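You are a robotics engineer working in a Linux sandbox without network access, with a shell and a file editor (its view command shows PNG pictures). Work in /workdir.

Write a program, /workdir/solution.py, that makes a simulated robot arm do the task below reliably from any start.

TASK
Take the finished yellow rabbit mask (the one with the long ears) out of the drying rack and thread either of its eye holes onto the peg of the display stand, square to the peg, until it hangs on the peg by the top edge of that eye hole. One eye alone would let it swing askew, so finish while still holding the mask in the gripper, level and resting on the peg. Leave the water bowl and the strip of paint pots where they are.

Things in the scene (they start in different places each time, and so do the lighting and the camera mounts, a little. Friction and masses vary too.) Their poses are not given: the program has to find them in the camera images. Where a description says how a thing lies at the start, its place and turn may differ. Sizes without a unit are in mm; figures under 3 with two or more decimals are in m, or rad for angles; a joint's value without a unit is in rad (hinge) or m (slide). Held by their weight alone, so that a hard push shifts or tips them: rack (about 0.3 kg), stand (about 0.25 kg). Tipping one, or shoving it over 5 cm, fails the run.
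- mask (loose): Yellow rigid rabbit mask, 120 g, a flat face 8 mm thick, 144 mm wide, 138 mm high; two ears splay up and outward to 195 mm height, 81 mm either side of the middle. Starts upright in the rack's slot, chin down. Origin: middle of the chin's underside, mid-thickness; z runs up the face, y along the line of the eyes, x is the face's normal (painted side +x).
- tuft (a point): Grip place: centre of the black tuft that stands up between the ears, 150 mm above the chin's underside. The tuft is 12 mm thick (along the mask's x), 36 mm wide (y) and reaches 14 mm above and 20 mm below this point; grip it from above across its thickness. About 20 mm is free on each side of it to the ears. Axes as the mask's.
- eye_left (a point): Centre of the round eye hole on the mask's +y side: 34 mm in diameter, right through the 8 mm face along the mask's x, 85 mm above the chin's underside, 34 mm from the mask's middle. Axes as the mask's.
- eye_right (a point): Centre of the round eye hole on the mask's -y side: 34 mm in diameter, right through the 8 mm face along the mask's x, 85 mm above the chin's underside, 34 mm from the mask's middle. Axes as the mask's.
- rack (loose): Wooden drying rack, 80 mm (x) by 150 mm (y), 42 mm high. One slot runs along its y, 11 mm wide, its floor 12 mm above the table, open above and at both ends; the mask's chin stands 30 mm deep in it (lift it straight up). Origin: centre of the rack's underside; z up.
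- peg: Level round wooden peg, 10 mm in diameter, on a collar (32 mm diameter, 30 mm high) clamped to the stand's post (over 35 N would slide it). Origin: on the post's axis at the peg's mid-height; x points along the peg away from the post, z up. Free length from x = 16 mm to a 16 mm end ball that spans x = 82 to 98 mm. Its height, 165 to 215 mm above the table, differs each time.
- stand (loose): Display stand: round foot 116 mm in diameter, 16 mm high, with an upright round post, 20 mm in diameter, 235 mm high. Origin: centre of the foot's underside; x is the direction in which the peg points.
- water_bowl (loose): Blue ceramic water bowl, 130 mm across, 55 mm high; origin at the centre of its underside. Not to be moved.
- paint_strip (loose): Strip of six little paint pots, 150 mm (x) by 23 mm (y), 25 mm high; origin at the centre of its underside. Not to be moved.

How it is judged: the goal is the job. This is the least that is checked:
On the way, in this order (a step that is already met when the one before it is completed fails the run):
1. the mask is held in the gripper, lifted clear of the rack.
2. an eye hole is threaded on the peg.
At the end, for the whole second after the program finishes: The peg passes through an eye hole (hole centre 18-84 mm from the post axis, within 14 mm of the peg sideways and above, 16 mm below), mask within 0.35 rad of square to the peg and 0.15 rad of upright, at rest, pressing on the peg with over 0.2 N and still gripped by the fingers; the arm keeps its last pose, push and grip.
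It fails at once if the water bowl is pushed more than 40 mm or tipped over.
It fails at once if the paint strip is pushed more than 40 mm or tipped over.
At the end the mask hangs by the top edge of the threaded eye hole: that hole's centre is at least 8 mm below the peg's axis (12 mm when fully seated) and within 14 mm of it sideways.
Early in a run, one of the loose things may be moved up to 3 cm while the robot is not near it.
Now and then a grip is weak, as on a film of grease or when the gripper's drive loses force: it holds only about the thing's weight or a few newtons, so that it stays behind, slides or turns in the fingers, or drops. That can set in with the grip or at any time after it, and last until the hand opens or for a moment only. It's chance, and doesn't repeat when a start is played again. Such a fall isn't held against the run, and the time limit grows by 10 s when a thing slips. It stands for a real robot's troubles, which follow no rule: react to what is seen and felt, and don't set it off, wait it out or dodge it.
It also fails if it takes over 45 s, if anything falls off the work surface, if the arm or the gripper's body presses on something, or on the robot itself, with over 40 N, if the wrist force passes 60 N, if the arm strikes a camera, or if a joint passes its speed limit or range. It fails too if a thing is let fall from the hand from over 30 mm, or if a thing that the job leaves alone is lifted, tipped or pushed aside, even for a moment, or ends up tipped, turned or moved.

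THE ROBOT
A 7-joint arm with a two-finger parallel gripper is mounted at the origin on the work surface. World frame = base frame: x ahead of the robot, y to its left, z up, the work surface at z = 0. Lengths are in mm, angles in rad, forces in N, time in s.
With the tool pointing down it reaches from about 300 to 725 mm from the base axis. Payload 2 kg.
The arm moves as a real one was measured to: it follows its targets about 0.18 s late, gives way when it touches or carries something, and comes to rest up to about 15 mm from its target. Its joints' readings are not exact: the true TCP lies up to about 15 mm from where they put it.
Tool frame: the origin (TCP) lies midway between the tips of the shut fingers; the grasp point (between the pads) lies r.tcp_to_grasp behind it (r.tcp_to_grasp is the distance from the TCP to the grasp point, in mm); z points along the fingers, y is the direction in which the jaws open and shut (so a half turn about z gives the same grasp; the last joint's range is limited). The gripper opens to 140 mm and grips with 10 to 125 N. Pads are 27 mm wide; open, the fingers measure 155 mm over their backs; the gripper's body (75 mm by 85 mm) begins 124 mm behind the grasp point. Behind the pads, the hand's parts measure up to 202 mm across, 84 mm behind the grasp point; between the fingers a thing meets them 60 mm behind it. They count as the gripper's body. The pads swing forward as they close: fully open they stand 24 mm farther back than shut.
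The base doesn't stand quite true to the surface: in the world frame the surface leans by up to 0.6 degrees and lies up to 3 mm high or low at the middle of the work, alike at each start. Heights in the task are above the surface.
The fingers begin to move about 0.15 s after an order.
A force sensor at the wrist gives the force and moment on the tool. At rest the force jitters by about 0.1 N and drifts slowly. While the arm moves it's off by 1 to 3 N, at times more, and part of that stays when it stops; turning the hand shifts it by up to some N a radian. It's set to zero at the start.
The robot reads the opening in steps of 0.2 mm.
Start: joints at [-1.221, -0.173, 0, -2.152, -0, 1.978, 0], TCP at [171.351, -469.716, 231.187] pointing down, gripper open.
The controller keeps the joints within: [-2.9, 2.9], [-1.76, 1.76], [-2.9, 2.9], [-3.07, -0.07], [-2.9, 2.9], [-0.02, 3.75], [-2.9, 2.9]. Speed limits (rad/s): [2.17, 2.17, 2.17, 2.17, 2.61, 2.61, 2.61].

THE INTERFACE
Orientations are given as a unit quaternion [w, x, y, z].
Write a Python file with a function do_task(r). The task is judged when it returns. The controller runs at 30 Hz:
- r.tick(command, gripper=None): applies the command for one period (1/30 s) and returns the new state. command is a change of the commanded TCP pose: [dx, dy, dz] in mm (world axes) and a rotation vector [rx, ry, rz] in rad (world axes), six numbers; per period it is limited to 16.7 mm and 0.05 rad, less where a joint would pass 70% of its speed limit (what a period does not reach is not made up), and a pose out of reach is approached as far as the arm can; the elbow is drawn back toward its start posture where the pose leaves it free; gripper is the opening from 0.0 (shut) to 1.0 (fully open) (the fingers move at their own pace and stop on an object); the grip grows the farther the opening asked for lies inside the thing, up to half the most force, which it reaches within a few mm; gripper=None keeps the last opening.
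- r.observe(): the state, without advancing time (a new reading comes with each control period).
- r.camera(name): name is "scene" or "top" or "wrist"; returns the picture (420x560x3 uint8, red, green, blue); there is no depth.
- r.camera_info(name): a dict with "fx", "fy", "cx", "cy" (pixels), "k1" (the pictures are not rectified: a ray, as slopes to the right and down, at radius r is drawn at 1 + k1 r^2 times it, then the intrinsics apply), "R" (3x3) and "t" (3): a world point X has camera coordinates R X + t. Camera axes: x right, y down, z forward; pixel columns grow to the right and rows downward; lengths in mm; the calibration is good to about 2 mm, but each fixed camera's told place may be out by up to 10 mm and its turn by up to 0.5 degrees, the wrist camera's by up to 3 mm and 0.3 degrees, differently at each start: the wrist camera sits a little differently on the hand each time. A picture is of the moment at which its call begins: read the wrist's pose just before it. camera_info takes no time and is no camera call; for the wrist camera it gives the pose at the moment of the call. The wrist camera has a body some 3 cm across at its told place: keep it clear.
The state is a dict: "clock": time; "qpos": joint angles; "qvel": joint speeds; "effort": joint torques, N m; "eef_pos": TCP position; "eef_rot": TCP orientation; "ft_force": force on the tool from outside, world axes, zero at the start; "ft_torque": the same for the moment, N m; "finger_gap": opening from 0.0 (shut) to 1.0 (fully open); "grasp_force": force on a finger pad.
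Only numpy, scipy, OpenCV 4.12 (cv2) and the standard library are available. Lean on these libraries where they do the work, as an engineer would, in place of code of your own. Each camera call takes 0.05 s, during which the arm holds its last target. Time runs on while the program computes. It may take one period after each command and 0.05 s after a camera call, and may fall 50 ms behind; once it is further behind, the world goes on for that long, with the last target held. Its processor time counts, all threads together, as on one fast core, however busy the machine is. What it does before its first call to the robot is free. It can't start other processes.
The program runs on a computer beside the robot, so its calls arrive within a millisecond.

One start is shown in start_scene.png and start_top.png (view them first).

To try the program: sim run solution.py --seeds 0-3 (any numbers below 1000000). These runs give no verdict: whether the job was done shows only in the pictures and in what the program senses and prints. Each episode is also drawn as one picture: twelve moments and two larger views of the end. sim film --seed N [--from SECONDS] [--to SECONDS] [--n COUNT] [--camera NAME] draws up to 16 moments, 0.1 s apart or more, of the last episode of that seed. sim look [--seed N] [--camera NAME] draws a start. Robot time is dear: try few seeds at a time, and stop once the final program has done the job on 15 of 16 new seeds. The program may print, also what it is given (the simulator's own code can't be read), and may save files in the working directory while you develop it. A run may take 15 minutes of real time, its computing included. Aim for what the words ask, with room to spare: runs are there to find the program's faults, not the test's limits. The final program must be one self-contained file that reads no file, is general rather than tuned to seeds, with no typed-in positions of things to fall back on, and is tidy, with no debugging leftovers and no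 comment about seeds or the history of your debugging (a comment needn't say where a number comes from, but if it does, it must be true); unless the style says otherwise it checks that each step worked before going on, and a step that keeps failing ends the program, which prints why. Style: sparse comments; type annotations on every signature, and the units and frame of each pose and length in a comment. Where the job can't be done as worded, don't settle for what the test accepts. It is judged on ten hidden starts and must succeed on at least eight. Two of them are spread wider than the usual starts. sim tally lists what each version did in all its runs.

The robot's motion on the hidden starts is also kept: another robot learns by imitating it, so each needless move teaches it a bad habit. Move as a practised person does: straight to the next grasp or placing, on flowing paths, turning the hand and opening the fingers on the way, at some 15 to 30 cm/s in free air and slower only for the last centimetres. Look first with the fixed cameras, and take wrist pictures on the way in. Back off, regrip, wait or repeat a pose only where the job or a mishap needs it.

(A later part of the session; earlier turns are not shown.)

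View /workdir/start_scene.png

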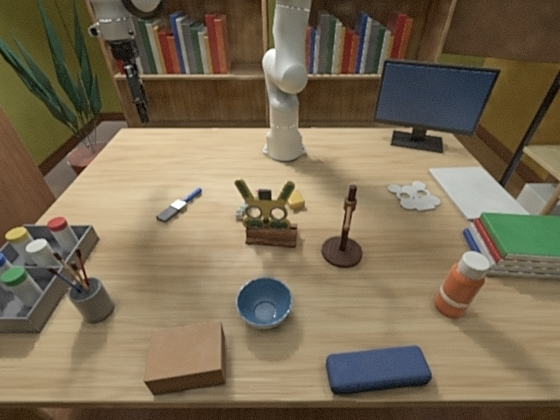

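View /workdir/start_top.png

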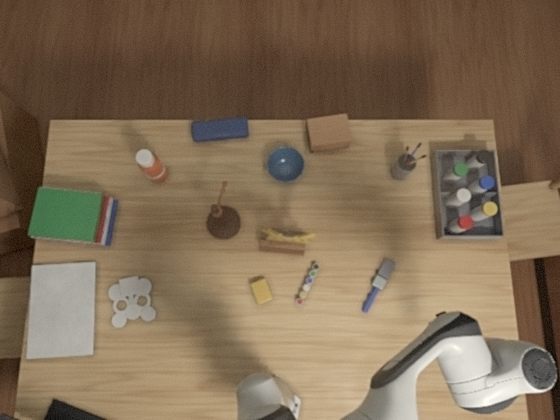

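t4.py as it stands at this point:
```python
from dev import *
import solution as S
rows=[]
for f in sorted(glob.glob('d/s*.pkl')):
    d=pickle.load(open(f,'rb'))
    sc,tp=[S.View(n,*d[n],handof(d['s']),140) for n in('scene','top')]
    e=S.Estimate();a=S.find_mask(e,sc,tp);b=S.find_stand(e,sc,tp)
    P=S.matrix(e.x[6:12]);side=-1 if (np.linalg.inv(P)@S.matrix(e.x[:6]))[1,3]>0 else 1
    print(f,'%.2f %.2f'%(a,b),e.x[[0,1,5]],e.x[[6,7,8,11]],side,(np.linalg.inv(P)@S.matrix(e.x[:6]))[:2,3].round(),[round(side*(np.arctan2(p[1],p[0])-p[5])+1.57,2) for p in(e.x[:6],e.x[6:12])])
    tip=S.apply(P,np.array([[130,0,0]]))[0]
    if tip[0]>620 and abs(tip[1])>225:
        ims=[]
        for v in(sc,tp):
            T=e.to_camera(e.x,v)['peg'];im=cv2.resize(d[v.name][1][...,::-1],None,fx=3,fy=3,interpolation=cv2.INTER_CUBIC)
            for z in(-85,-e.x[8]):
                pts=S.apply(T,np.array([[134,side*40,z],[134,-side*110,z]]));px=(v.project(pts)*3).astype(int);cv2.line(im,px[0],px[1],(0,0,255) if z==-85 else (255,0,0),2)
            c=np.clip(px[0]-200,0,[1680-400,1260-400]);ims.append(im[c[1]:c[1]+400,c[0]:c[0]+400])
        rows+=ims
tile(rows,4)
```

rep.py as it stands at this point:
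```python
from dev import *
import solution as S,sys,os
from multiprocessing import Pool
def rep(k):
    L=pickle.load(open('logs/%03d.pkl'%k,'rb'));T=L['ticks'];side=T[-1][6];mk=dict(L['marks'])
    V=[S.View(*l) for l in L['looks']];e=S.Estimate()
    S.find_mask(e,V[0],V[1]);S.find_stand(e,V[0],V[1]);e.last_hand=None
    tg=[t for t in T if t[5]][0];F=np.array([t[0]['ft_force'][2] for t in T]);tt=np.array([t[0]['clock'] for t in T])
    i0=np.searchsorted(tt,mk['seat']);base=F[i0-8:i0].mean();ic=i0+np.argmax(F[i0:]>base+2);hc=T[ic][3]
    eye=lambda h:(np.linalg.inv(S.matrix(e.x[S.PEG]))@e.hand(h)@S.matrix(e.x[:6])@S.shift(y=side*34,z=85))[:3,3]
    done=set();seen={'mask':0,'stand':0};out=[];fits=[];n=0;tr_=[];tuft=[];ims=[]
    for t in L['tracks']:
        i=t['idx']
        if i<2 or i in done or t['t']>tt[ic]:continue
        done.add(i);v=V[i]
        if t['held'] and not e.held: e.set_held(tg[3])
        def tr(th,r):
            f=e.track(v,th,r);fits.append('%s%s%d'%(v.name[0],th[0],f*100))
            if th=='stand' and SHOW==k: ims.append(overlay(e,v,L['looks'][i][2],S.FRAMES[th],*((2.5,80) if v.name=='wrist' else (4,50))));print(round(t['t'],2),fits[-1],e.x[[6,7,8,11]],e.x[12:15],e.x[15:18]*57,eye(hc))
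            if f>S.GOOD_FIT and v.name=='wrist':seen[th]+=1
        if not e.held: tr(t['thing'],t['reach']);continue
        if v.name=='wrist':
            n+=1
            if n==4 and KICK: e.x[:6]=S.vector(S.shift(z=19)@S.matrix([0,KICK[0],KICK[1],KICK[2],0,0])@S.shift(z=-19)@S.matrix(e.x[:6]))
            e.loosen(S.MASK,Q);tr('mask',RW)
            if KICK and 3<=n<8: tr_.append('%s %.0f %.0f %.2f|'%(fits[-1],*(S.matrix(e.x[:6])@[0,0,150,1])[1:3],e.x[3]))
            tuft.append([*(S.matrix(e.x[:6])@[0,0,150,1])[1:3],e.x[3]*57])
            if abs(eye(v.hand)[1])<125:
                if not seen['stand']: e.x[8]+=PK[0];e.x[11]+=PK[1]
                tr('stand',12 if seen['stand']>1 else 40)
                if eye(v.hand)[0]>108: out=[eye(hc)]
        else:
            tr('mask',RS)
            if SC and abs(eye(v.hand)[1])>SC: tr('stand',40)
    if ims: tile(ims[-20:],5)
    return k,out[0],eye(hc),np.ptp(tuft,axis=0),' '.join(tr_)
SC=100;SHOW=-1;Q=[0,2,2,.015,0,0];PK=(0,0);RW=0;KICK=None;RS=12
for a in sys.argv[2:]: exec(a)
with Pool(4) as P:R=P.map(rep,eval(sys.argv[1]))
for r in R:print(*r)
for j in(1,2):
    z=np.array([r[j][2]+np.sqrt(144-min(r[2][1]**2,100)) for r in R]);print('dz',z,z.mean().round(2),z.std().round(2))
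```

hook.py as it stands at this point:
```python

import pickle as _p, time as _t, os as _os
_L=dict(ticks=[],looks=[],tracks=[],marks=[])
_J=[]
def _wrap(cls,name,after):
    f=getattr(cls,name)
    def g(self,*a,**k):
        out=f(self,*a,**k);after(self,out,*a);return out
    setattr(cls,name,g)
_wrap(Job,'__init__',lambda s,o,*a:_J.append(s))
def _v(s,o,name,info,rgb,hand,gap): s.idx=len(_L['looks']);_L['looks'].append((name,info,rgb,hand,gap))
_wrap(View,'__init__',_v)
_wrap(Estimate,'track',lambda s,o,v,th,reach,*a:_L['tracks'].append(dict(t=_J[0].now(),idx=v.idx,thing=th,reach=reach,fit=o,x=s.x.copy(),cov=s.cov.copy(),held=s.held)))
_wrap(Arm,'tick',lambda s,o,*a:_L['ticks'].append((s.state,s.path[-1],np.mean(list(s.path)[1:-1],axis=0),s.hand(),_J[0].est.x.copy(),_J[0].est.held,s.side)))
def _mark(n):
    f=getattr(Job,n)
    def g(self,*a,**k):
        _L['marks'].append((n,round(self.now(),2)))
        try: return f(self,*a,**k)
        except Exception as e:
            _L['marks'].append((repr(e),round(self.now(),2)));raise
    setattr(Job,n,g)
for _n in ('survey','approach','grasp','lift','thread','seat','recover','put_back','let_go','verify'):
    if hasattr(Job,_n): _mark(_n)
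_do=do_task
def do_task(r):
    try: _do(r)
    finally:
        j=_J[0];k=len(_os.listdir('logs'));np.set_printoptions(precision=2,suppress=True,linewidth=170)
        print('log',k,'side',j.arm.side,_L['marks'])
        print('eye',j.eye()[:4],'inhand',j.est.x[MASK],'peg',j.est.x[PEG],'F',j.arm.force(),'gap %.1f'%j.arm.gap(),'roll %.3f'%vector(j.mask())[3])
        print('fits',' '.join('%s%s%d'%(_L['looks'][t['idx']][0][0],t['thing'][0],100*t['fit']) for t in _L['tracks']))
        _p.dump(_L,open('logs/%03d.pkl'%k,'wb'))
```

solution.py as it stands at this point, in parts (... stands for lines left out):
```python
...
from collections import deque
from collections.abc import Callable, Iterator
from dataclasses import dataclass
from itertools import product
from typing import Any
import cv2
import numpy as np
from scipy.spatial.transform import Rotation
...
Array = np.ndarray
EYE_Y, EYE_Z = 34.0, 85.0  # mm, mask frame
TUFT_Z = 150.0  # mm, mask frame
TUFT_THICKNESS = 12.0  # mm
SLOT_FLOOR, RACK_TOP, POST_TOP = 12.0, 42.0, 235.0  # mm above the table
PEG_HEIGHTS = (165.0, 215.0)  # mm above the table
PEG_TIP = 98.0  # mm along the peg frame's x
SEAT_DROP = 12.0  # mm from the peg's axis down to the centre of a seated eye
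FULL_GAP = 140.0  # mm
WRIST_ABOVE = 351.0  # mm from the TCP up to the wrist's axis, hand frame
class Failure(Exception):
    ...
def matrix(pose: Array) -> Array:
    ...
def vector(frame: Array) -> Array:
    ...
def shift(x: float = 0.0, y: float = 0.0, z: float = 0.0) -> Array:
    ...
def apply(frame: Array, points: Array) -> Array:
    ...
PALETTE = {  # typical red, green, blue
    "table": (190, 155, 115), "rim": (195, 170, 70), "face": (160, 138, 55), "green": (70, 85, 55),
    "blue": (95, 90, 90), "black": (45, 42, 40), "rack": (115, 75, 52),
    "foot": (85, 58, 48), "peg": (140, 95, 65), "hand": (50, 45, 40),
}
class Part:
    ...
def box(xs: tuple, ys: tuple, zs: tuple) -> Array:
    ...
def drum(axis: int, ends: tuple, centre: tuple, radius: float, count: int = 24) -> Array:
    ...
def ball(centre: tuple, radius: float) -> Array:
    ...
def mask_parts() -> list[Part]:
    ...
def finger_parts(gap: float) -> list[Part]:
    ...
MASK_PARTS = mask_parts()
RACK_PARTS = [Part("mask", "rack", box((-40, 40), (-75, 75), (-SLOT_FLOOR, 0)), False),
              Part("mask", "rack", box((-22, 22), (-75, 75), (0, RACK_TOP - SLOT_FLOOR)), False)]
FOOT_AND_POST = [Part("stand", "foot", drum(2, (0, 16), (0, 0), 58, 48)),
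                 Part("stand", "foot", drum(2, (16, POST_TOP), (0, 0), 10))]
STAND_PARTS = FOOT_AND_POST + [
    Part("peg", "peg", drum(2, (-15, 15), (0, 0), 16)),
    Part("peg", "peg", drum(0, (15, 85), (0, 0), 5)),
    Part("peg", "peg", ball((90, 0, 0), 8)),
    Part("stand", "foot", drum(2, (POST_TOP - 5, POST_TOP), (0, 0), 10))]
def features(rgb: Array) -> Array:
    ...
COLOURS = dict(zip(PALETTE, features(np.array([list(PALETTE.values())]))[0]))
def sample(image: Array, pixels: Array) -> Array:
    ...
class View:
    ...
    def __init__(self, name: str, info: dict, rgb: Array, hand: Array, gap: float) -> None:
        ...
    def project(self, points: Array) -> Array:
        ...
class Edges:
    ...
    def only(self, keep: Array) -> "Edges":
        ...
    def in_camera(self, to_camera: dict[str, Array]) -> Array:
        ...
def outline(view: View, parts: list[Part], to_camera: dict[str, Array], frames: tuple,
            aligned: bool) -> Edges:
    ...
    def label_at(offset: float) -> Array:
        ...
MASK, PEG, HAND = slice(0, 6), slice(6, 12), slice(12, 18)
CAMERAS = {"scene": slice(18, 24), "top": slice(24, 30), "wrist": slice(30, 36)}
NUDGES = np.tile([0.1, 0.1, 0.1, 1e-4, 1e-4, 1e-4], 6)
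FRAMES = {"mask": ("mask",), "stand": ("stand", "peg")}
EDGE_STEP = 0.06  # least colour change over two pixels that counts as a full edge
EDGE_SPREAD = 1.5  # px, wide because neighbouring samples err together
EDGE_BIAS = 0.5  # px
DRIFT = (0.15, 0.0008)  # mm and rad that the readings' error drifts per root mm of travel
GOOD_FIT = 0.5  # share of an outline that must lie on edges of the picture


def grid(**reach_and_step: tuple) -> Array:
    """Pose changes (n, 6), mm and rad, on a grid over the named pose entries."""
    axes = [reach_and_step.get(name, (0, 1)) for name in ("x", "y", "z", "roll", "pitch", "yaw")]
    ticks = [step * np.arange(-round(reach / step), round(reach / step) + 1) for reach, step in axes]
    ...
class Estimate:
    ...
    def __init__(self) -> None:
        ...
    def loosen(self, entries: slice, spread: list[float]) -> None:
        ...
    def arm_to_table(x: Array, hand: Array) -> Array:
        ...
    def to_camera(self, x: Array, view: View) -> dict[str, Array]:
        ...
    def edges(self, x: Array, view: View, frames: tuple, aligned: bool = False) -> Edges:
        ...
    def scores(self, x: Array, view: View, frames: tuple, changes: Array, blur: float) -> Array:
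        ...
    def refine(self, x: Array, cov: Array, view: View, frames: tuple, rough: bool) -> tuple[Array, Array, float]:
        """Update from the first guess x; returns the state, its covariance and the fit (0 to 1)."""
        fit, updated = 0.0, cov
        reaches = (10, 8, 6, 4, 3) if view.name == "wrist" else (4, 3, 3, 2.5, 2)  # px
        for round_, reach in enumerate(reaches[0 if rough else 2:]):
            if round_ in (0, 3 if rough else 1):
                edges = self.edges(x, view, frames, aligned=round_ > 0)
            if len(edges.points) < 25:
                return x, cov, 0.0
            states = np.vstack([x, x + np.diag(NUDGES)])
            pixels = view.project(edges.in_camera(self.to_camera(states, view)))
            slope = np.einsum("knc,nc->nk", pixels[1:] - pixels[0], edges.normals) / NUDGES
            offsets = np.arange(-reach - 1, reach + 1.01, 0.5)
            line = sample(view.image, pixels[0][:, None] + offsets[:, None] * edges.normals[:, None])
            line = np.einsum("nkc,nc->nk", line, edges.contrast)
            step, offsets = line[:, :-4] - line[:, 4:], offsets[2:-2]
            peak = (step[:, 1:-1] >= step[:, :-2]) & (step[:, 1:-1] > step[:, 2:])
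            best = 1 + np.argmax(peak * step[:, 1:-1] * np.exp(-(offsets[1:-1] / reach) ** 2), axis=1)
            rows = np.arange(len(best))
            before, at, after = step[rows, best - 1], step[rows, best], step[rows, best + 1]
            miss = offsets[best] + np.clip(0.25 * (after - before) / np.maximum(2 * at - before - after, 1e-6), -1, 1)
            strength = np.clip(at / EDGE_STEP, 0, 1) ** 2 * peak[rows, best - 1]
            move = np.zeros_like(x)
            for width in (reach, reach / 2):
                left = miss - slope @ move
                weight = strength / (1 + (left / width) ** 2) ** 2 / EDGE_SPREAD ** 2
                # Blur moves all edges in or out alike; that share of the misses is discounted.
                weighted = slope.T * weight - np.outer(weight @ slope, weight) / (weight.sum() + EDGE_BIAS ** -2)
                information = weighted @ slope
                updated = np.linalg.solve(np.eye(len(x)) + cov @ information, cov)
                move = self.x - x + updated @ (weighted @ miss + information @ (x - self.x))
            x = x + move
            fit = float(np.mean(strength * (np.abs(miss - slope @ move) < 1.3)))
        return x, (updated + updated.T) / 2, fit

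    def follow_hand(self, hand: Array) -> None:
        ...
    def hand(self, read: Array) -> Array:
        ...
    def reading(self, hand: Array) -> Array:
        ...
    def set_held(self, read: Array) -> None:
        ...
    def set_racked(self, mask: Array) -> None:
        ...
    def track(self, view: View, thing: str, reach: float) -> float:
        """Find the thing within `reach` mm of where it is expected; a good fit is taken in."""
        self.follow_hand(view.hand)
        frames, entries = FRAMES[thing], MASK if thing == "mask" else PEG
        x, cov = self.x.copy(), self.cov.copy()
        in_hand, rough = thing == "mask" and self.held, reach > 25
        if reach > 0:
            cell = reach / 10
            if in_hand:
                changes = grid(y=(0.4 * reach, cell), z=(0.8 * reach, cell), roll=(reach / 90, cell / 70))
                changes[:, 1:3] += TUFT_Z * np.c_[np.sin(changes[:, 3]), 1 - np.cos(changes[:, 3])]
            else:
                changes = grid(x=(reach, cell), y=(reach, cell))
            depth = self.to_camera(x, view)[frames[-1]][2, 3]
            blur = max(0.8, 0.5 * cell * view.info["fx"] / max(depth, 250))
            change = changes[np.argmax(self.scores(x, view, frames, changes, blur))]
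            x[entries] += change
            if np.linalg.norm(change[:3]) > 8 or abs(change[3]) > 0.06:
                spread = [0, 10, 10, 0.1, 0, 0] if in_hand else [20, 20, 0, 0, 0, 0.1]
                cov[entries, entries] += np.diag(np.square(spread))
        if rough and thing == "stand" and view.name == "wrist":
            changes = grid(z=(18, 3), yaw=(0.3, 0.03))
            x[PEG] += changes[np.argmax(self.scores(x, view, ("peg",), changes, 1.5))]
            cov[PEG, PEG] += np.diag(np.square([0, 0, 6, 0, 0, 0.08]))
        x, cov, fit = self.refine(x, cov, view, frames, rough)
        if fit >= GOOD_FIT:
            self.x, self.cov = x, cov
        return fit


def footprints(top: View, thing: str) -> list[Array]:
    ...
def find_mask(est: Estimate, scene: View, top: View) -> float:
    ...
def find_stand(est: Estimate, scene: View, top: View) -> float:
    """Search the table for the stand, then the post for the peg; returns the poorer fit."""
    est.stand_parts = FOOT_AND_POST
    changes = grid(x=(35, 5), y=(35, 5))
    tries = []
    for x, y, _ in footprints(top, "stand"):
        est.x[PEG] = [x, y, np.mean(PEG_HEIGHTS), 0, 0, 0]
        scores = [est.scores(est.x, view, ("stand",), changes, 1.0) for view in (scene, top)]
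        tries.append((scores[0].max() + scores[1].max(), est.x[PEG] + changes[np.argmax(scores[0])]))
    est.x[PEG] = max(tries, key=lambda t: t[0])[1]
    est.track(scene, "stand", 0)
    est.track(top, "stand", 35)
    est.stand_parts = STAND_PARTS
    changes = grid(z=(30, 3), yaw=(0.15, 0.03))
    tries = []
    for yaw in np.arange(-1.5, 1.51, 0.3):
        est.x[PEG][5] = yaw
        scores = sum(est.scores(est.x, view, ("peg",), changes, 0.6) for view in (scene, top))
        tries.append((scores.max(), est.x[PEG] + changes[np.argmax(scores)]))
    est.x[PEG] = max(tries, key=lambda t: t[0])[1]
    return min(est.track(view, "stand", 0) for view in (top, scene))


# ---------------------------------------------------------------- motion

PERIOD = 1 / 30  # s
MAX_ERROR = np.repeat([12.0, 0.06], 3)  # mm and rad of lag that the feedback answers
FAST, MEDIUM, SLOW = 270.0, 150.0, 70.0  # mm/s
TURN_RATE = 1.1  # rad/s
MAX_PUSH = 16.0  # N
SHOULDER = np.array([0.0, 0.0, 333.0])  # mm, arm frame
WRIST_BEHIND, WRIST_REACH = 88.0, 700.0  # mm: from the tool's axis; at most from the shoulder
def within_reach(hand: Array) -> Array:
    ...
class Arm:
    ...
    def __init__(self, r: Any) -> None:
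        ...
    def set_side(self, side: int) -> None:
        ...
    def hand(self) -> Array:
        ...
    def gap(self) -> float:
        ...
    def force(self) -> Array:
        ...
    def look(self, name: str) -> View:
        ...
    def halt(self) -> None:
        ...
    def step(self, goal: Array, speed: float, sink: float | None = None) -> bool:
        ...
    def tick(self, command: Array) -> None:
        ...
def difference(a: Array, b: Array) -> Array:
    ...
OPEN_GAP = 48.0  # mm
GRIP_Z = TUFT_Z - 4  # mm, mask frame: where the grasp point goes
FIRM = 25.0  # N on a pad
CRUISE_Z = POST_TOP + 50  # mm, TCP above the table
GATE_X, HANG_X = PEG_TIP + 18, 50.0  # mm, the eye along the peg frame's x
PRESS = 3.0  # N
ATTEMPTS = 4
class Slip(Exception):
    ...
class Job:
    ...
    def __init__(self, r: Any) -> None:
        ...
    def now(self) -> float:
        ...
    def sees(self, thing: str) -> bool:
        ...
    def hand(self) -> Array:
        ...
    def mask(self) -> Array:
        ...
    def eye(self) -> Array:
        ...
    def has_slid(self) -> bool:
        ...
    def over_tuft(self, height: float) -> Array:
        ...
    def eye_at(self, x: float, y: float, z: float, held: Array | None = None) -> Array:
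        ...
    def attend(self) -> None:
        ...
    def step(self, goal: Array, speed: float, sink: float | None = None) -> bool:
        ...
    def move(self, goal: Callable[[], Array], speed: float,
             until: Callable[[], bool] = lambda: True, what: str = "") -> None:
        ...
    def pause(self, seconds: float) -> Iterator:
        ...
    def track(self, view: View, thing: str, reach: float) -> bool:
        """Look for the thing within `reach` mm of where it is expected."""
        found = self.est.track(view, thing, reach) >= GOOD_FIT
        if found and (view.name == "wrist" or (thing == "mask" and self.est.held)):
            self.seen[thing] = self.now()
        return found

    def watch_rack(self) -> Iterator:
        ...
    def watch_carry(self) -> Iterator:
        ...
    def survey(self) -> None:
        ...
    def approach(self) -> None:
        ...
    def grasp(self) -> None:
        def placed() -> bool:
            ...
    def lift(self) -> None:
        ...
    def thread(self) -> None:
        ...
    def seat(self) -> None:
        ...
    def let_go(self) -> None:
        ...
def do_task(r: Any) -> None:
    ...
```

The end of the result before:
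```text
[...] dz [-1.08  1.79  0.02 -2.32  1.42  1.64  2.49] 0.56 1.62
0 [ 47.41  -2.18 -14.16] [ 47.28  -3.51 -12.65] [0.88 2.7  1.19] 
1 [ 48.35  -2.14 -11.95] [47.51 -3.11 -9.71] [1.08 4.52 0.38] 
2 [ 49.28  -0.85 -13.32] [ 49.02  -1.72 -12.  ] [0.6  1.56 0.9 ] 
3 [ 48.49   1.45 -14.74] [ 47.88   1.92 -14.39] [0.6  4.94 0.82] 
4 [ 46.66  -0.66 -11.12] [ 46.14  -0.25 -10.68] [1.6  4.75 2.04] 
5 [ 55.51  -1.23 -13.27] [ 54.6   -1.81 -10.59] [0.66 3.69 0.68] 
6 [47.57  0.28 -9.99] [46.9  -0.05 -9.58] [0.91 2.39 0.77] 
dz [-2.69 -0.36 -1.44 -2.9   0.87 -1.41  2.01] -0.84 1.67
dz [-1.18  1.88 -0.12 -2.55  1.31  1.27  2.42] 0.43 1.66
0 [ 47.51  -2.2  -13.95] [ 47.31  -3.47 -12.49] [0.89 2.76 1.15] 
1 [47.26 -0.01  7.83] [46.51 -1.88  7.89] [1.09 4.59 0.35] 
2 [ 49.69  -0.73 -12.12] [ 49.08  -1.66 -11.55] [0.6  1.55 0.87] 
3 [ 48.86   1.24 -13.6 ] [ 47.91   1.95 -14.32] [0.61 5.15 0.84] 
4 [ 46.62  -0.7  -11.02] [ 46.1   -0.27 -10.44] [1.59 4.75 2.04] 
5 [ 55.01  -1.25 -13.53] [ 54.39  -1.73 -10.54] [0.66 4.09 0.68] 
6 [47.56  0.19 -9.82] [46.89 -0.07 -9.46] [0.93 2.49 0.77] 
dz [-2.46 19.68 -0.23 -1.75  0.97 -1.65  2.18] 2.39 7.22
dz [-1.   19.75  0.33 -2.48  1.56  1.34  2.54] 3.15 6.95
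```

```bash
cd /workdir; python3 - <<'E'
s=open('solution.py').read()
s=s.replace('''            fit = float(np.mean(strength * (np.abs(miss - slope @ move) < 1.3)))
        return x, (updated + updated.T) / 2, fit''','''        on_edge = strength * (np.abs(miss - slope @ move) < 1.3)
        fit = on_edge.mean()
        if view.name == "wrist" and "peg" in frames:
            free_length = (edges.frames == "peg") & (edges.points[:, 0] > 16)
            fit = min(fit, on_edge[free_length].sum() / max(free_length.sum(), 15))
        return x, (updated + updated.T) / 2, float(fit)''').replace("        fit, updated = 0.0, cov\n","")
s=s.replace('''            x[PEG] += changes[np.argmax(self.scores(x, view, ("peg",), changes, 1.5))]
            cov[PEG, PEG] += np.diag(np.square([0, 0, 6, 0, 0, 0.08]))
''','''            change = changes[np.argmax(self.scores(x, view, ("peg",), changes, 1.5))]
            x[PEG] += change
            cov[PEG, PEG] += np.diag(np.square(change) + np.square([0, 0, 2, 0, 0, 0.03]))
''')
open('solution.py','w').write(s)
E
export OMP_NUM_THREADS=1; for k in "(0,0)" "(14,.1)" "(-14,-.2)" "(-14,.1)"; do python3 rep.py "range(7)" PK=$k|tail -2; done;  python3 rep.py [1] "PK=(-14,-.2)" SHOW=1
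```

View /workdir/z.png

```text
dz [-2.66  0.25 -1.05 -2.45  0.91 -1.4   2.02] -0.63 1.62
dz [-1.11  1.8  -0.04 -2.22  1.4   1.36  2.45] 0.52 1.57
dz [-2.69 -0.14 -1.32 -2.65  0.86 -1.54  2.05] -0.77 1.65
dz [-1.1   1.77 -0.15 -2.28  1.34  1.19  2.37] 0.45 1.56
dz [-2.62  1.12 -0.8  -1.95  1.02 35.71  1.78] 4.9 12.67
dz [-1.05  2.4   0.11 -2.85  1.49 93.95  2.33] 13.77 32.78
dz [-2.47  0.32 -1.94 -2.38  3.46 -2.46  2.1 ] -0.48 2.28
dz [-1.05  1.83  0.15 -2.13  2.97  0.55  2.46] 0.68 1.73
3.4 ss88 [554.22 342.42 205.87  -0.08] [-1.48  2.16 -1.28] [ 1.02  0.49 -0.27] [ 529.05 -229.64  128.97]
3.97 ss89 [554.88 341.04 205.95  -0.07] [-5.3   5.67 -1.93] [ 1.17  0.58 -0.23] [ 54.12   3.65 -11.38]
4.27 ss89 [554.65 339.67 206.06  -0.07] [-7.08  8.51 -1.91] [ 1.19  0.65 -0.28] [ 52.28   2.85 -13.35]
4.63 ss90 [554.35 340.05 206.19  -0.07] [-7.67  7.63 -2.36] [ 1.18  0.75 -0.23] [ 51.97   1.48 -14.24]
4.97 ss91 [554.16 340.4  206.19  -0.07] [-9.33  7.38 -2.4 ] [ 1.22  0.94 -0.13] [ 50.35   0.65 -14.32]
5.33 ss91 [554.11 340.87 206.16  -0.07] [-12.66   7.77  -2.11] [ 1.12  1.36 -0.2 ] [ 46.84   0.08 -14.91]
5.7 ss90 [553.77 340.97 206.17  -0.07] [-12.85   7.45  -2.43] [ 1.05  1.5  -0.14] [ 46.89  -0.15 -14.39]
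6.07 ss92 [553.5  340.97 206.14  -0.07] [-13.11   7.73  -2.41] [ 1.02  1.72 -0.17] [ 46.76   0.11 -13.99]
6.4 ss93 [553.14 340.92 206.03  -0.07] [-13.08   7.53  -2.16] [ 0.91  1.9  -0.16] [ 47.04  -0.03 -13.67]
6.58 ws25 [553.17 340.95 192.03  -0.27] [-13.12   7.58  -2.08] [ 0.91  1.91 -0.14] [46.09  9.02 -0.43]
7.02 ws68 [551.93 341.03 172.1   -0.09] [-12.72   6.36  -0.94] [ 0.58  2.15 -0.04] [48.51 -0.63 20.77]
7.45 ws80 [551.78 340.93 205.41  -0.07] [-12.63   5.89  -0.61] [ 0.48  2.17 -0.12] [ 48.81  -1.84 -11.9 ]
7.88 ws85 [551.82 340.91 205.44  -0.07] [-12.63   5.64  -0.22] [ 0.44  2.13 -0.18] [ 48.84  -2.08 -10.48]
8.28 ws85 [552.11 340.81 205.53  -0.07] [-12.78   5.28   0.01] [ 0.38  2.07 -0.2 ] [48.48 -2.57 -8.56]
8.72 ws77 [552.26 340.72 205.36  -0.07] [-13.37   5.    -0.25] [ 0.3   2.07 -0.1 ] [47.69 -3.02 -8.61]
9.12 ws78 [552.34 340.75 205.24  -0.07] [-13.41   4.89  -0.49] [ 0.25  2.01 -0.06] [47.59 -3.07 -9.2 ]
1 [ 48.84  -2.08 -10.48] [47.59 -3.07 -9.2 ] [1.04 4.48 0.39] 
dz [1.12] 1.12 0.0
dz [2.4] 2.4 0.0
```

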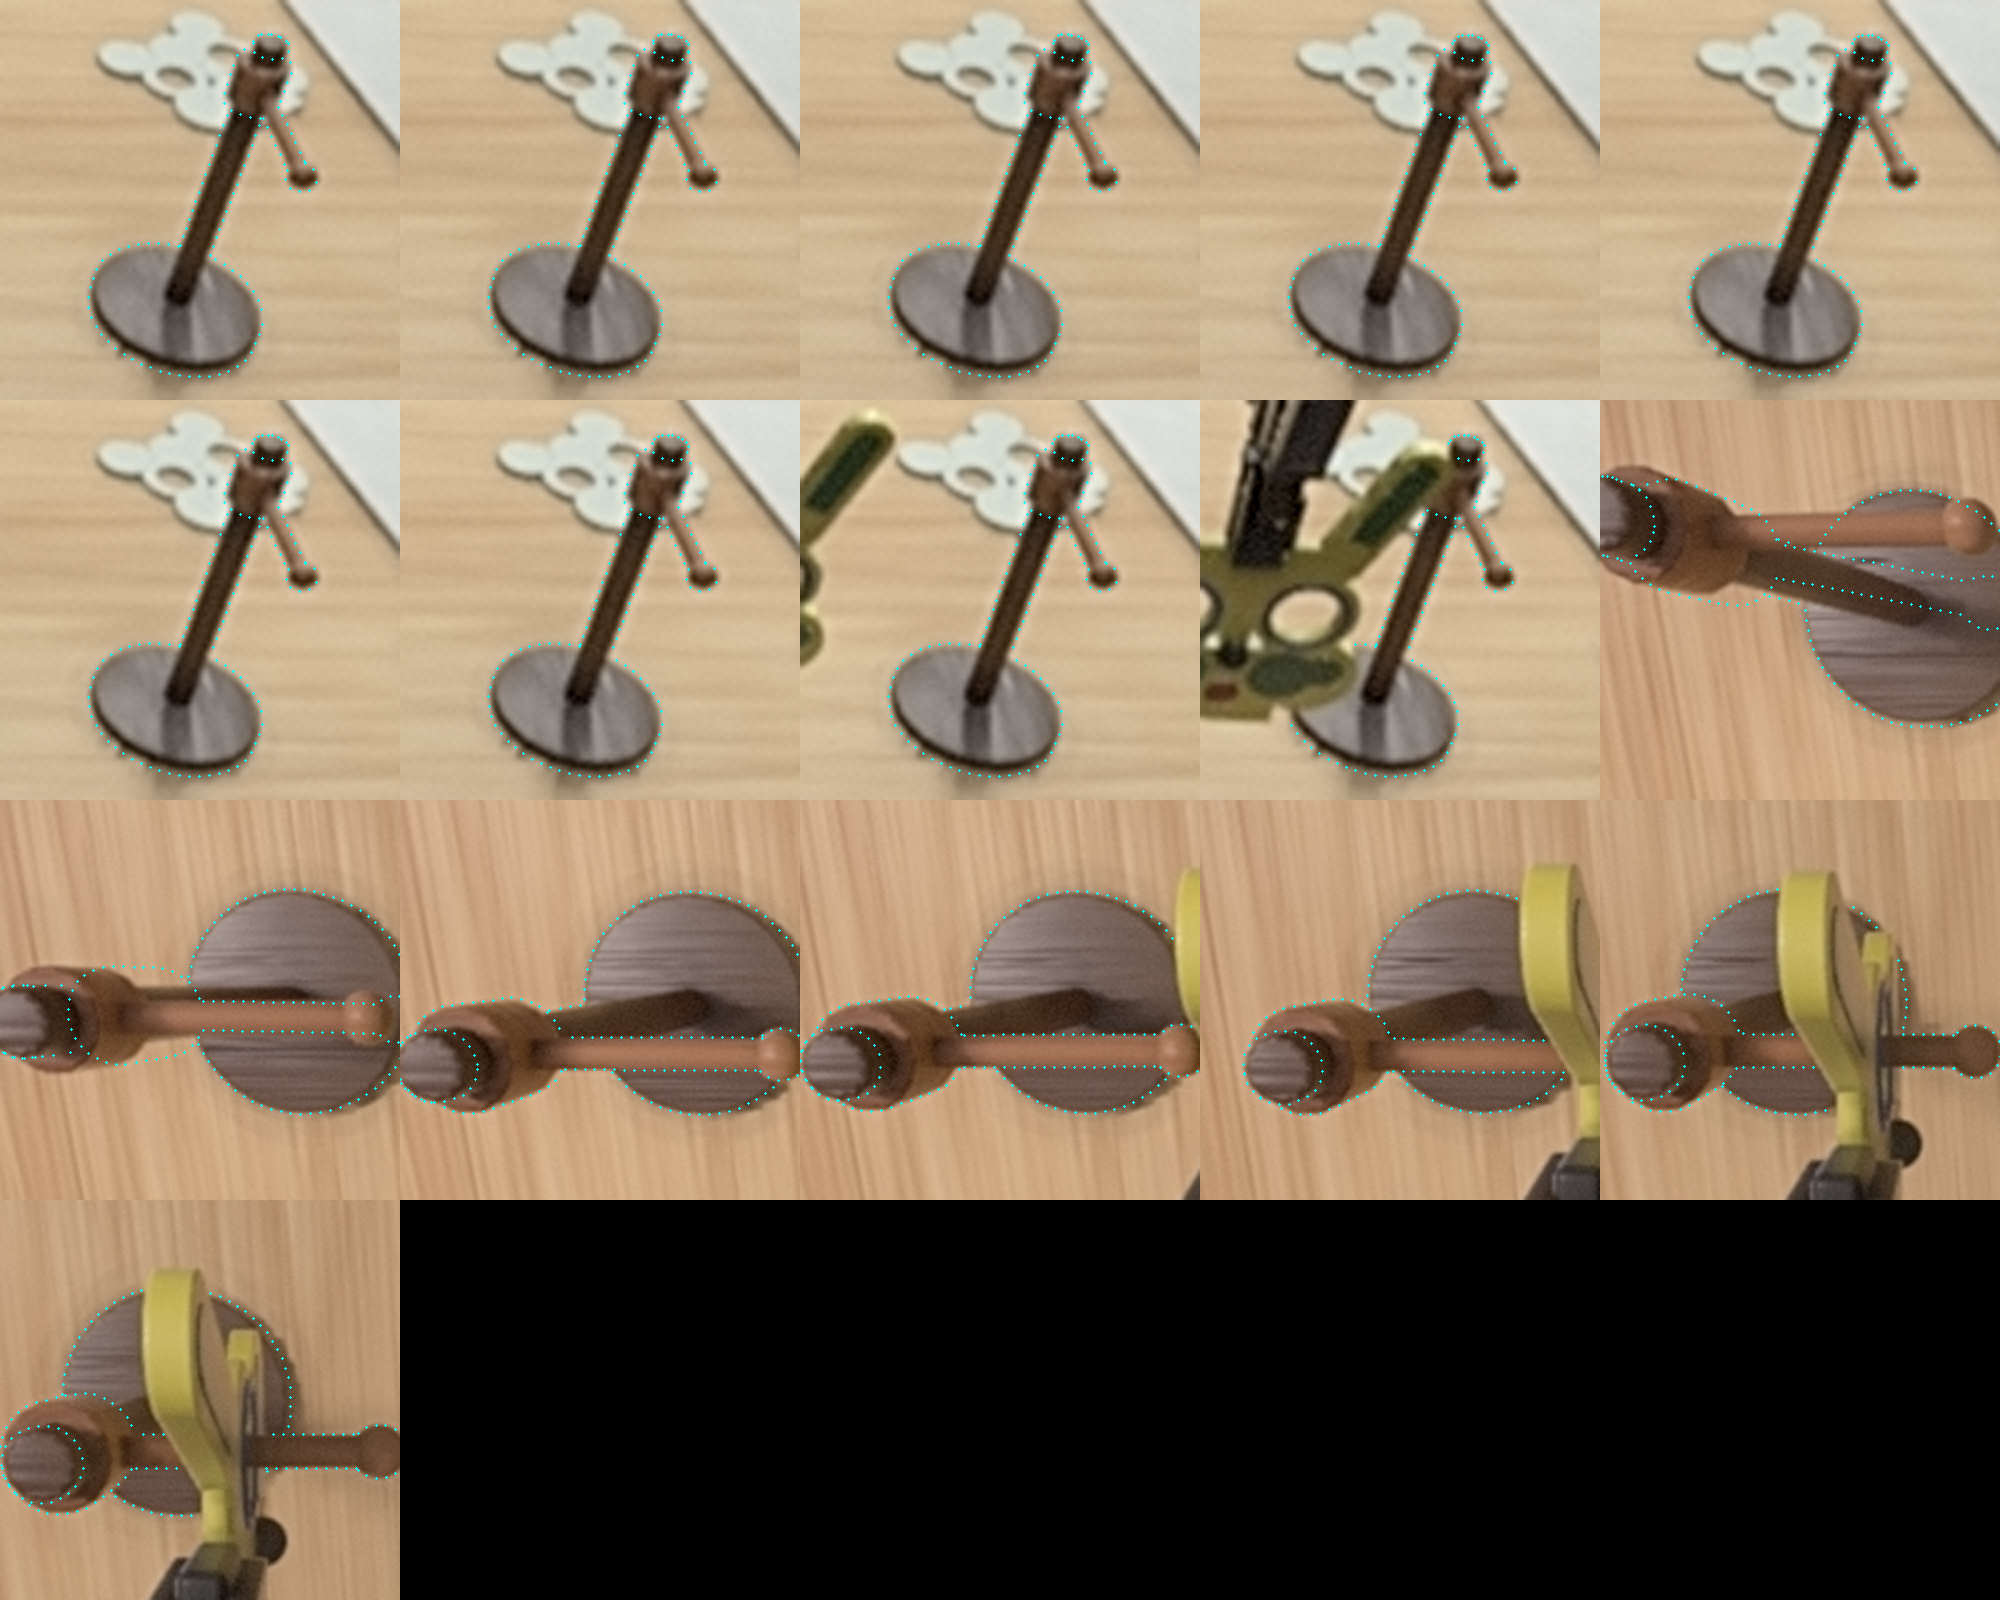

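```bash
cd /workdir; python3 - <<'E'
s=open('solution.py').read()
a=s.index('            changes = grid(z=(18, 3)');b=s.index('        x, cov, fit = self.refine')
s=s[:a]+'            cov[PEG, PEG] += np.diag(np.square([0, 0, 2, 0, 0, 0.03]))\n'+s[b:]
s=s.replace('''            free_length = (edges.frames == "peg") & (edges.points[:, 0] > 16)
            fit = min(fit, on_edge[free_length].sum() / max(free_length.sum(), 15))
''','''            on_peg, on_shaft = edges.frames == "peg", np.abs(edges.points[:, 0] - 50) < 33
            for piece in (on_peg & on_shaft, on_peg & ~on_shaft):
                fit = min(fit, on_edge[piece].sum() / max(piece.sum(), 10))
''')
a=s.index('    changes = grid(z=(30, 3)');b=s.index('# ---------------------------------------------------------------- motion')
s=s[:a]+'''    est.x[PEG] = search_peg(est, (scene, top), np.arange(-1.5, 1.51, 0.3))
    return min(est.track(view, "stand", 0) for view in (top, scene))


def search_peg(est: Estimate, views: tuple, yaws: Array) -> Array:
    """The peg's best pose on the post (mm, rad, table frame): first its yaw, then its height."""
    x = est.x.copy()
    x[PEG][2] = np.mean(PEG_HEIGHTS)
    for entry, starts, changes in ((5, yaws, grid(z=(30, 3), yaw=(0.15, 0.03))),
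                                   (2, np.linspace(*PEG_HEIGHTS, 6), grid(z=(6, 1.5), yaw=(0.12, 0.02)))):
        tries = []
        for start in starts:
            x[PEG][entry] = start
            scores = sum(est.scores(x, view, ("peg",), changes, 1.2 if view.name == "wrist" else 0.6)
                         for view in views)
            tries.append((scores.max(), x[PEG] + changes[np.argmax(scores)]))
        x[PEG] = max(tries, key=lambda t: t[0])[1]
    return x[PEG]


def track_peg_anew(est: Estimate, wrist: View) -> float:
    """Look for the peg at any height and somewhat turned; only a clearly good fit is kept."""
    before = est.x.copy(), est.cov.copy()
    est.x[PEG] = search_peg(est, (wrist,), est.x[PEG][5] + np.array([-0.3, 0, 0.3]))
    est.loosen(PEG, [0, 0, 8, 0, 0, 0.1])
    fit = est.track(wrist, "stand", 30)
    if fit < GOOD_FIT + 0.1:
        est.x, est.cov = before
        return 0.0
    return fit


'''+s[b:]
s=s.replace('''        found = self.est.track(view, thing, reach) >= GOOD_FIT
''','''        found = self.est.track(view, thing, reach) >= GOOD_FIT
        if not found and (view.name, thing) == ("wrist", "stand") and abs(self.eye()[1]) < 70 and self.eye()[0] > PEG_TIP + 10:
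            found = track_peg_anew(self.est, view) >= GOOD_FIT
''')
open('solution.py','w').write(s)
s=open('rep.py').read().replace("f=e.track(v,th,r);","f=e.track(v,th,r)\n            if f<.5 and (v.name,th)==('wrist','stand') and abs(eye(v.hand)[1])<70 and eye(v.hand)[0]>108: f=S.track_peg_anew(e,v)\n            ").replace("if not seen['stand']: e.x[8]+=PK[0];e.x[11]+=PK[1]","if not kicked: e.x[8]+=PK[0];e.x[11]+=PK[1];kicked=1").replace("n=0;","n=0;kicked=0;").replace("' '.join(tr_)","' '.join(tr_+[f for f in fits if f[:2]=='ws'])")
open('rep.py','w').write(s)
E
export OMP_NUM_THREADS=1; python3 rep.py "range(7)"; for k in "(14,.1)" "(-14,-.2)" "(-14,.1)" "(6,0)" "(-6,0)"; do python3 rep.py "range(7)" PK=$k|tail -2; done; python3 t4.py | cut -c1-90
```

```text
0 [ 47.5   -2.17 -14.02] [ 47.28  -3.51 -12.59] [0.86 2.83 1.19] ws75 ws64 ws70 ws65 ws65 ws80 ws89 ws89 ws86
1 [ 48.81  -2.22 -11.2 ] [47.57 -3.11 -9.72] [1.07 4.69 0.34] ws76 ws71 ws76 ws76 ws72 ws78 ws78
2 [ 49.72  -0.77 -12.52] [ 49.13  -1.67 -11.73] [0.62 1.48 0.94] ws61 ws70 ws75 ws73 ws68 ws84 ws86 ws85 ws83
3 [ 48.49   1.34 -14.06] [ 47.8    1.9  -13.95] [0.69 4.77 1.02] ws70 ws69 ws58 ws61 ws70 ws79 ws84 ws87 ws87
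4 [ 46.67  -0.69 -11.17] [ 46.13  -0.26 -10.57] [1.6  4.75 2.04] ws85 ws63 ws75 ws72 ws55 ws51 ws70 ws77 ws78
5 [ 55.71  -1.24 -12.53] [54.66 -1.7  -9.98] [0.69 4.05 0.71] ws52 ws86 ws76 ws88 ws85 ws92 ws91
6 [ 47.57   0.26 -10.07] [46.9  -0.05 -9.62] [0.91 2.43 0.77] ws78 ws78 ws75 ws74 ws77 ws72 ws79 ws79 ws78
dz [-2.54  0.39 -0.63 -2.21  0.83 -0.65  1.93] -0.41 1.49
dz [-1.12  1.87  0.15 -2.1   1.43  1.9   2.38] 0.64 1.58
dz [-2.47 -5.61 -6.18 -3.56 -1.3  -0.49  0.64] -2.71 2.37
dz [-1.08 -1.69 -1.97 -3.04  0.38  1.82  1.7 ] -0.55 1.74
dz [-2.42  0.33 -0.97 -3.    0.64 -0.31  2.56] -0.45 1.75
dz [-1.1   1.83  0.01 -2.98  1.18  1.92  2.67] 0.51 1.85
dz [-0.8   2.84  1.3  -0.93  3.1  -0.25  3.54] 1.26 1.79
dz [-0.01  3.31  1.11 -1.17  2.82  1.85  2.86] 1.54 1.54
dz [-3.51 -1.08 -3.08 -2.76  0.26 -2.37  1.22] -1.62 1.67
dz [-1.59  1.13 -0.84 -2.46  1.09  0.6   1.98] -0.01 1.51
dz [-1.67  1.12  0.37 -1.5   1.35 -0.66  2.28] 0.19 1.4
dz [-0.54  2.32  0.64 -1.62  1.73  1.71  2.7 ] 0.99 1.47
d/s00.pkl 0.73 0.88 [508.23 298.33   0.11] [ 491.64 -142.6   162.82    0.18] -1 [ 97. 430.
d/s01.pkl 0.74 0.86 [ 466.16 -209.04   -0.01] [531.3  353.21 205.61  -0.06] 1 [ -29. -565.
d/s02.pkl 0.75 0.88 [494.63 282.34  -0.23] [ 596.33 -147.37  199.65   -0.36] -1 [-245.  36
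d/s03.pkl 0.77 0.82 [ 497.64 -169.56   -0.05] [528.55 217.18 193.83  -0.24] 1 [  64. -383.
d/s04.pkl 0.89 0.84 [ 514.26 -256.47   -0.47] [588.96 235.44 210.98  -0.35] 1 [ 100. -487.
d/s05.pkl 0.76 0.88 [603.98 229.53  -0.61] [ 545.94 -155.45  206.29   -0.25] -1 [-38. 387.
d/s06.pkl 0.78 0.86 [445.16 260.75  -0.01] [ 503.25 -100.92  216.89   -0.11] -1 [-98. 353.
d/s07.pkl 0.88 0.72 [ 377.39 -227.25   -0.1 ] [511.92 345.41 187.09   0.27] 1 [-285. -515.
d/s08.pkl 0.87 0.77 [479.58 306.1    0.63] [ 429.78 -113.29  176.66   -0.09] -1 [ 11. 422.
d/s09.pkl 0.78 0.90 [423.19 -46.06   0.12] [479.25 158.22 208.5    0.34] 1 [-121. -174.] [
d/s10.pkl 0.77 0.95 [641.18 266.7   -0.37] [ 405.28 -256.33  205.04    0.28] -1 [371. 438.
d/s11.pkl 0.89 0.84 [367.18 299.09  -0.37] [430.55 -62.96 180.16  -0.28] -1 [-162.  330.] 
d/s12.pkl 0.73 0.84 [ 392.37 -266.25   -0.08] [581.28 245.11 188.92  -0.38] 1 [  16. -545.
d/s13.pkl 0.70 0.87 [ 480.66 -282.39   -0.41] [393.01 333.9  179.84  -0.31] 1 [ 271. -560.
d/s14.pkl 0.63 0.92 [ 560.39 -264.87    0.52] [590.15 125.88 201.76   0.2 ] 1 [-106. -377.
d/s15.pkl 0.86 0.86 [459.69 154.62  -0.67] [ 488.82 -266.53  211.24   -0.12] -1 [-80. 414.
d/s16.pkl 0.79 0.87 [482.06 193.36  -0.05] [ 487.52 -207.64  213.49    0.1 ] -1 [ 36. 399.
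d/s17.pkl 0.81 0.89 [ 589.69 -186.47    0.46] [533.49 173.46 201.18   0.3 ] 1 [ -52. -360.
d/s18.pkl 0.78 0.83 [ 460.02 -148.12   -0.6 ] [542.64 288.2  211.58   0.06] 1 [-108. -431.
d/s19.pkl 0.76 0.80 [448.62 -66.88   0.09] [469.42 179.01 196.99   0.05] 1 [ -33. -245.] [
d/s20.pkl 0.80 0.87 [452.62 130.86  -0.33] [ 450.11 -264.54  167.55   -0.34] -1 [-130.  37
d/s21.pkl 0.79 0.70 [ 541.19 -336.99    0.16] [409.8  208.77 177.9    0.41] 1 [ -95. -553.
d/s22.pkl 0.68 0.92 [ 455.5  -239.7    -0.34] [488.79 214.91 181.34   0.28] 1 [-156. -428.
d/s23.pkl 0.81 0.83 [435.52 223.42  -0.05] [ 489.53 -122.12  186.74   -0.22] -1 [-129.  32
```

```bash
cd /workdir; sed -i 's/^GOOD_FIT = 0.5 /GOOD_FIT = 0.45 /' solution.py; python3 - <<'E'
s=open('hook.py').read()
s=s.replace("k=len(_os.listdir('logs'));","k=_claim();")
s=s.replace("_do=do_task","""def _claim():
    for k in range(1000):
        try: open('logs/%03d.pkl'%k,'x').close();return k
        except FileExistsError: pass
_do=do_task""")
a=s.index("        print('eye'");b=s.index("        _p.dump")
s=s[:a]+'''        H=[t for t in _L['ticks'] if t[5]]
        if H:
            tf=np.array([[*(matrix(t[4][:6])@[0,0,150,1])[1:3],t[4][3]*57] for t in H])
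            def _e(t):
                e=Estimate();e.x=t[4];return (np.linalg.inv(matrix(t[4][PEG]))@e.hand(t[3])@matrix(t[4][:6])@shift(y=t[6]*34,z=85))[:3,3]
            E=np.array([_e(t) for t in H]);m=(E[:,0]<102)&(E[:,0]>78)&(abs(E[:,1])<30)
            Fz=np.array([t[0]['ft_force'][2] for t in H]);n=sum(t[0]['clock']<dict(_L['marks']).get('seat',0) for t in H)
            print('eye',j.eye(),'slide',np.ptp(tf,axis=0),'minG %.0f'%min(t[0]['grasp_force'] for t in H),'ballmiss',abs(E[m,1:]).max(0) if m.any() else None,'dF %.1f'%(Fz[-5:].mean()-Fz[n-12:n].mean()),'peg',j.est.x[[6,7,8,11]])
        print('low',' '.join('%.1f:%s%s%d'%(t['t'],_L['looks'][t['idx']][0][0],t['thing'][0],100*t['fit']) for t in _L['tracks'] if t['fit']<.55))
'''+s[b:]
open('hook.py','w').write(s)
E
cat > go.sh <<'E'
cat solution.py hook.py > trial.py; sim run trial.py --seeds $1 | grep -v "printed:\|drawn" | sed 's/peaks.*limit): //'
E
sh go.sh 100-115
```

```text
seed 100: ran (12.38 s, 0.3 s of it while the program computed)
  {'wrist_N': 3.46, 'joint_speed': 0.51}
    log 11 side -1 [('survey', 0.0), ('approach', 0.05), ('grasp', 4.2), ('lift', 5.2), ('thread', 5.67), ('seat', 9.1)]
    eye [ 48.69   1.03 -10.95   0.    -0.     0.01] slide [1.4  4.44 1.1 ] minG 12 ballmiss [0.69 3.3 ] dF 3.4 peg [490.33 -66.43 195.56   0.33]
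    low 3.3:wm0 7.2:ws30
seed 101: ran (11.5 s, 0.35 s of it while the program computed)
  {'wrist_N': 5.18, 'joint_speed': 0.33}
    log 9 side 1 [('survey', 0.0), ('approach', 0.05), ('grasp', 3.35), ('lift', 4.38), ('thread', 4.85), ('seat', 8.38)]
    eye [47.51 -0.78 -9.73  0.   -0.01 -0.  ] slide [4.06 4.41 1.4 ] minG 62 ballmiss [0.69 3.24] dF 3.7 peg [516.06  98.46 168.29  -0.1 ]
    low 
seed 102: ran (12.04 s, 0.38 s of it while the program computed)
  {'wrist_N': 5.38, 'joint_speed': 0.54}
    log 8 side -1 [('survey', 0.0), ('approach', 0.05), ('grasp', 4.01), ('lift', 5.03), ('thread', 5.49), ('seat', 8.89)]
    eye [ 48.02   0.61 -11.49   0.    -0.    -0.  ] slide [2.4  3.63 0.5 ] minG 62 ballmiss [0.27 2.58] dF 2.6 peg [ 508.51 -172.9   193.51    0.05]
    low 3.2:wm0
seed 103: ran (3.14 s, 1.44 s of it while the program computed)
  {'wrist_N': 0.08, 'joint_speed': 0.0}
    Stopped: could not find the mask and the stand.
    log 7 side 1 [('survey', 0.0), ("Failure('could not find the mask and the stand')", 1.43)]
    low 0.1:ss35 0.5:ss35 1.0:ss35 1.4:ss35
seed 104: ran (12.16 s, 0.38 s of it while the program computed)
  {'wrist_N': 4.21, 'joint_speed': 0.59}
    log 10 side -1 [('survey', 0.0), ('approach', 0.05), ('grasp', 4.11), ('lift', 5.11), ('thread', 5.58), ('seat', 8.93)]
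    eye [48.96  0.43 -9.86 -0.01 -0.01  0.  ] slide [1.4  5.37 0.63] minG 62 ballmiss [2.91 1.76] dF 2.6 peg [ 388.23 -214.94  207.16   -0.06]
    low 3.3:wm0
seed 105: ran (13.65 s, 0.25 s of it while the program computed)
  {'wrist_N': 3.55, 'joint_speed': 0.31}
    log 14 side -1 [('survey', 0.0), ('approach', 0.05), ('grasp', 4.38), ('lift', 5.38), ('thread', 5.85), ('seat', 9.97)]
    eye [ 49.98  -0.65 -15.47  -0.01  -0.     0.  ] slide [ 1.6  12.14  1.26] minG 62 ballmiss [2.63 2.5 ] dF 2.9 peg [ 420.14 -204.29  181.11    0.03]
    low 3.5:wm0 5.4:wm51
seed 106: ran (11.66 s, 0.39 s of it while the program computed)
  {'wrist_N': 4.28, 'joint_speed': 0.47}
    log 12 side 1 [('survey', 0.0), ('approach', 0.05), ('grasp', 3.06), ('lift', 4.11), ('thread', 4.58), ('seat', 8.36)]
    eye [ 49.06  -1.   -12.15   0.    -0.    -0.  ] slide [0.73 1.64 0.62] minG 62 ballmiss [1.94 1.21] dF 3.6 peg [587.   189.74 174.07  -0.23]
    low 3.0:wm54 3.2:wm54
seed 107: ran (13.59 s, 0.31 s of it while the program computed)
  {'wrist_N': 4.02, 'joint_speed': 0.41}
    log 16 side -1 [('survey', 0.0), ('approach', 0.05), ('grasp', 4.28), ('lift', 5.66), ('thread', 6.12), ('seat', 10.59)]
    eye [ 49.57  -0.21 -10.23  -0.01  -0.     0.  ] slide [0.58 5.23 0.59] minG 62 ballmiss [0.8  0.81] dF 2.6 peg [ 387.49 -249.85  171.      0.39]
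    low 
seed 108: ran (13.0 s, 0.43 s of it while the program computed)
  {'wrist_N': 3.47, 'joint_speed': 0.43}
    log 15 side -1 [('survey', 0.0), ('approach', 0.05), ('grasp', 4.03), ('lift', 5.03), ('thread', 5.5), ('seat', 9.68)]
    eye [ 47.58  -3.   -12.61  -0.02   0.     0.01] slide [1.04 3.64 1.54] minG 62 ballmiss [1.75 1.22] dF 2.8 peg [ 324.1  -260.47  173.76    0.31]
    low 3.2:wm0 5.3:sm48 6.0:wm52 8.3:sm53 8.8:sm54
seed 109: ran (3.16 s, 1.46 s of it while the program computed)
  {'wrist_N': 0.08, 'joint_speed': 0.0}
    Stopped: could not find the mask and the stand.
    log 13 side 1 [('survey', 0.0), ("Failure('could not find the mask and the stand')", 1.56)]
    low 0.1:ss19 0.7:ss20 1.1:ss17 1.6:ss22
seed 110: ran (3.11 s, 1.41 s of it while the program computed)
  {'wrist_N': 0.08, 'joint_speed': 0.0}
    Stopped: could not find the mask and the stand.
    log 17 side 1 [('survey', 0.0), ("Failure('could not find the mask and the stand')", 1.38)]
    low 0.1:ss34 0.5:ss25 0.9:ss26 1.4:ss36
seed 111: ran (12.81 s, 0.29 s of it while the program computed)
  {'wrist_N': 3.38, 'joint_speed': 0.27}
    log 18 side -1 [('survey', 0.0), ('approach', 0.05), ('grasp', 4.09), ('lift', 5.09), ('thread', 5.56), ('seat', 9.19)]
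    eye [ 48.57  -2.2  -11.72  -0.01   0.     0.01] slide [0.68 2.14 0.28] minG 62 ballmiss [0.94 1.14] dF 3.0 peg [ 413.45 -175.25  187.88    0.38]
    low 3.2:wm0
seed 112: ran (12.0 s, 0.58 s of it while the program computed)
  {'wrist_N': 3.17, 'joint_speed': 0.25}
    log 20 side -1 [('survey', 0.0), ('approach', 0.05), ('grasp', 4.22), ('lift', 5.17), ('thread', 5.6), ('seat', 8.67)]
    eye [ 48.71   0.4  -13.09  -0.    -0.01  -0.  ] slide [1.68 7.31 1.53] minG 62 ballmiss [0.66 1.8 ] dF 2.5 peg [409.95 -85.05 205.74  -0.2 ]
    low 3.4:wm0 3.6:wm49 5.7:wm46 6.3:sm54 6.7:ws47 7.2:ws48
seed 113: ran (13.77 s, 0.45 s of it while the program computed)
  {'wrist_N': 3.51, 'joint_speed': 0.33}
    log 19 side -1 [('survey', 0.0), ('approach', 0.05), ('grasp', 4.58), ('lift', 6.15), ('thread', 6.62), ('seat', 10.52)]
    eye [ 47.99  -0.37 -10.55  -0.    -0.     0.  ] slide [4.1  5.63 0.95] minG 62 ballmiss [2.04 0.31] dF 2.7 peg [ 407.77 -197.94  173.12   -0.26]
    low 3.8:wm0
seed 114: ran (12.15 s, 0.3 s of it while the program computed)
  {'wrist_N': 3.64, 'joint_speed': 0.28}
    log 21 side 1 [('survey', 0.0), ('approach', 0.05), ('grasp', 3.3), ('lift', 4.28), ('thread', 4.75), ('seat', 8.22)]
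    eye [ 50.03   2.64 -11.6    0.01  -0.    -0.  ] slide [4.54 7.34 0.63] minG 62 ballmiss [2.91 1.43] dF 2.6 peg [398.74 213.61 174.39   0.03]
    low 6.8:ws52
seed 115: ran (11.45 s, 0.38 s of it while the program computed)
  {'wrist_N': 2.88, 'joint_speed': 0.36}
    log 22 side 1 [('survey', 0.0), ('approach', 0.05), ('grasp', 2.32), ('lift', 3.3), ('thread', 3.77), ('seat', 8.33)]
    eye [ 47.74  -1.12 -12.38  -0.    -0.01  -0.  ] slide [0.74 4.35 0.73] minG 62 ballmiss [0.89 1.66] dF 2.9 peg [547.41 125.6  174.11  -0.07]
    low 
16 run
```

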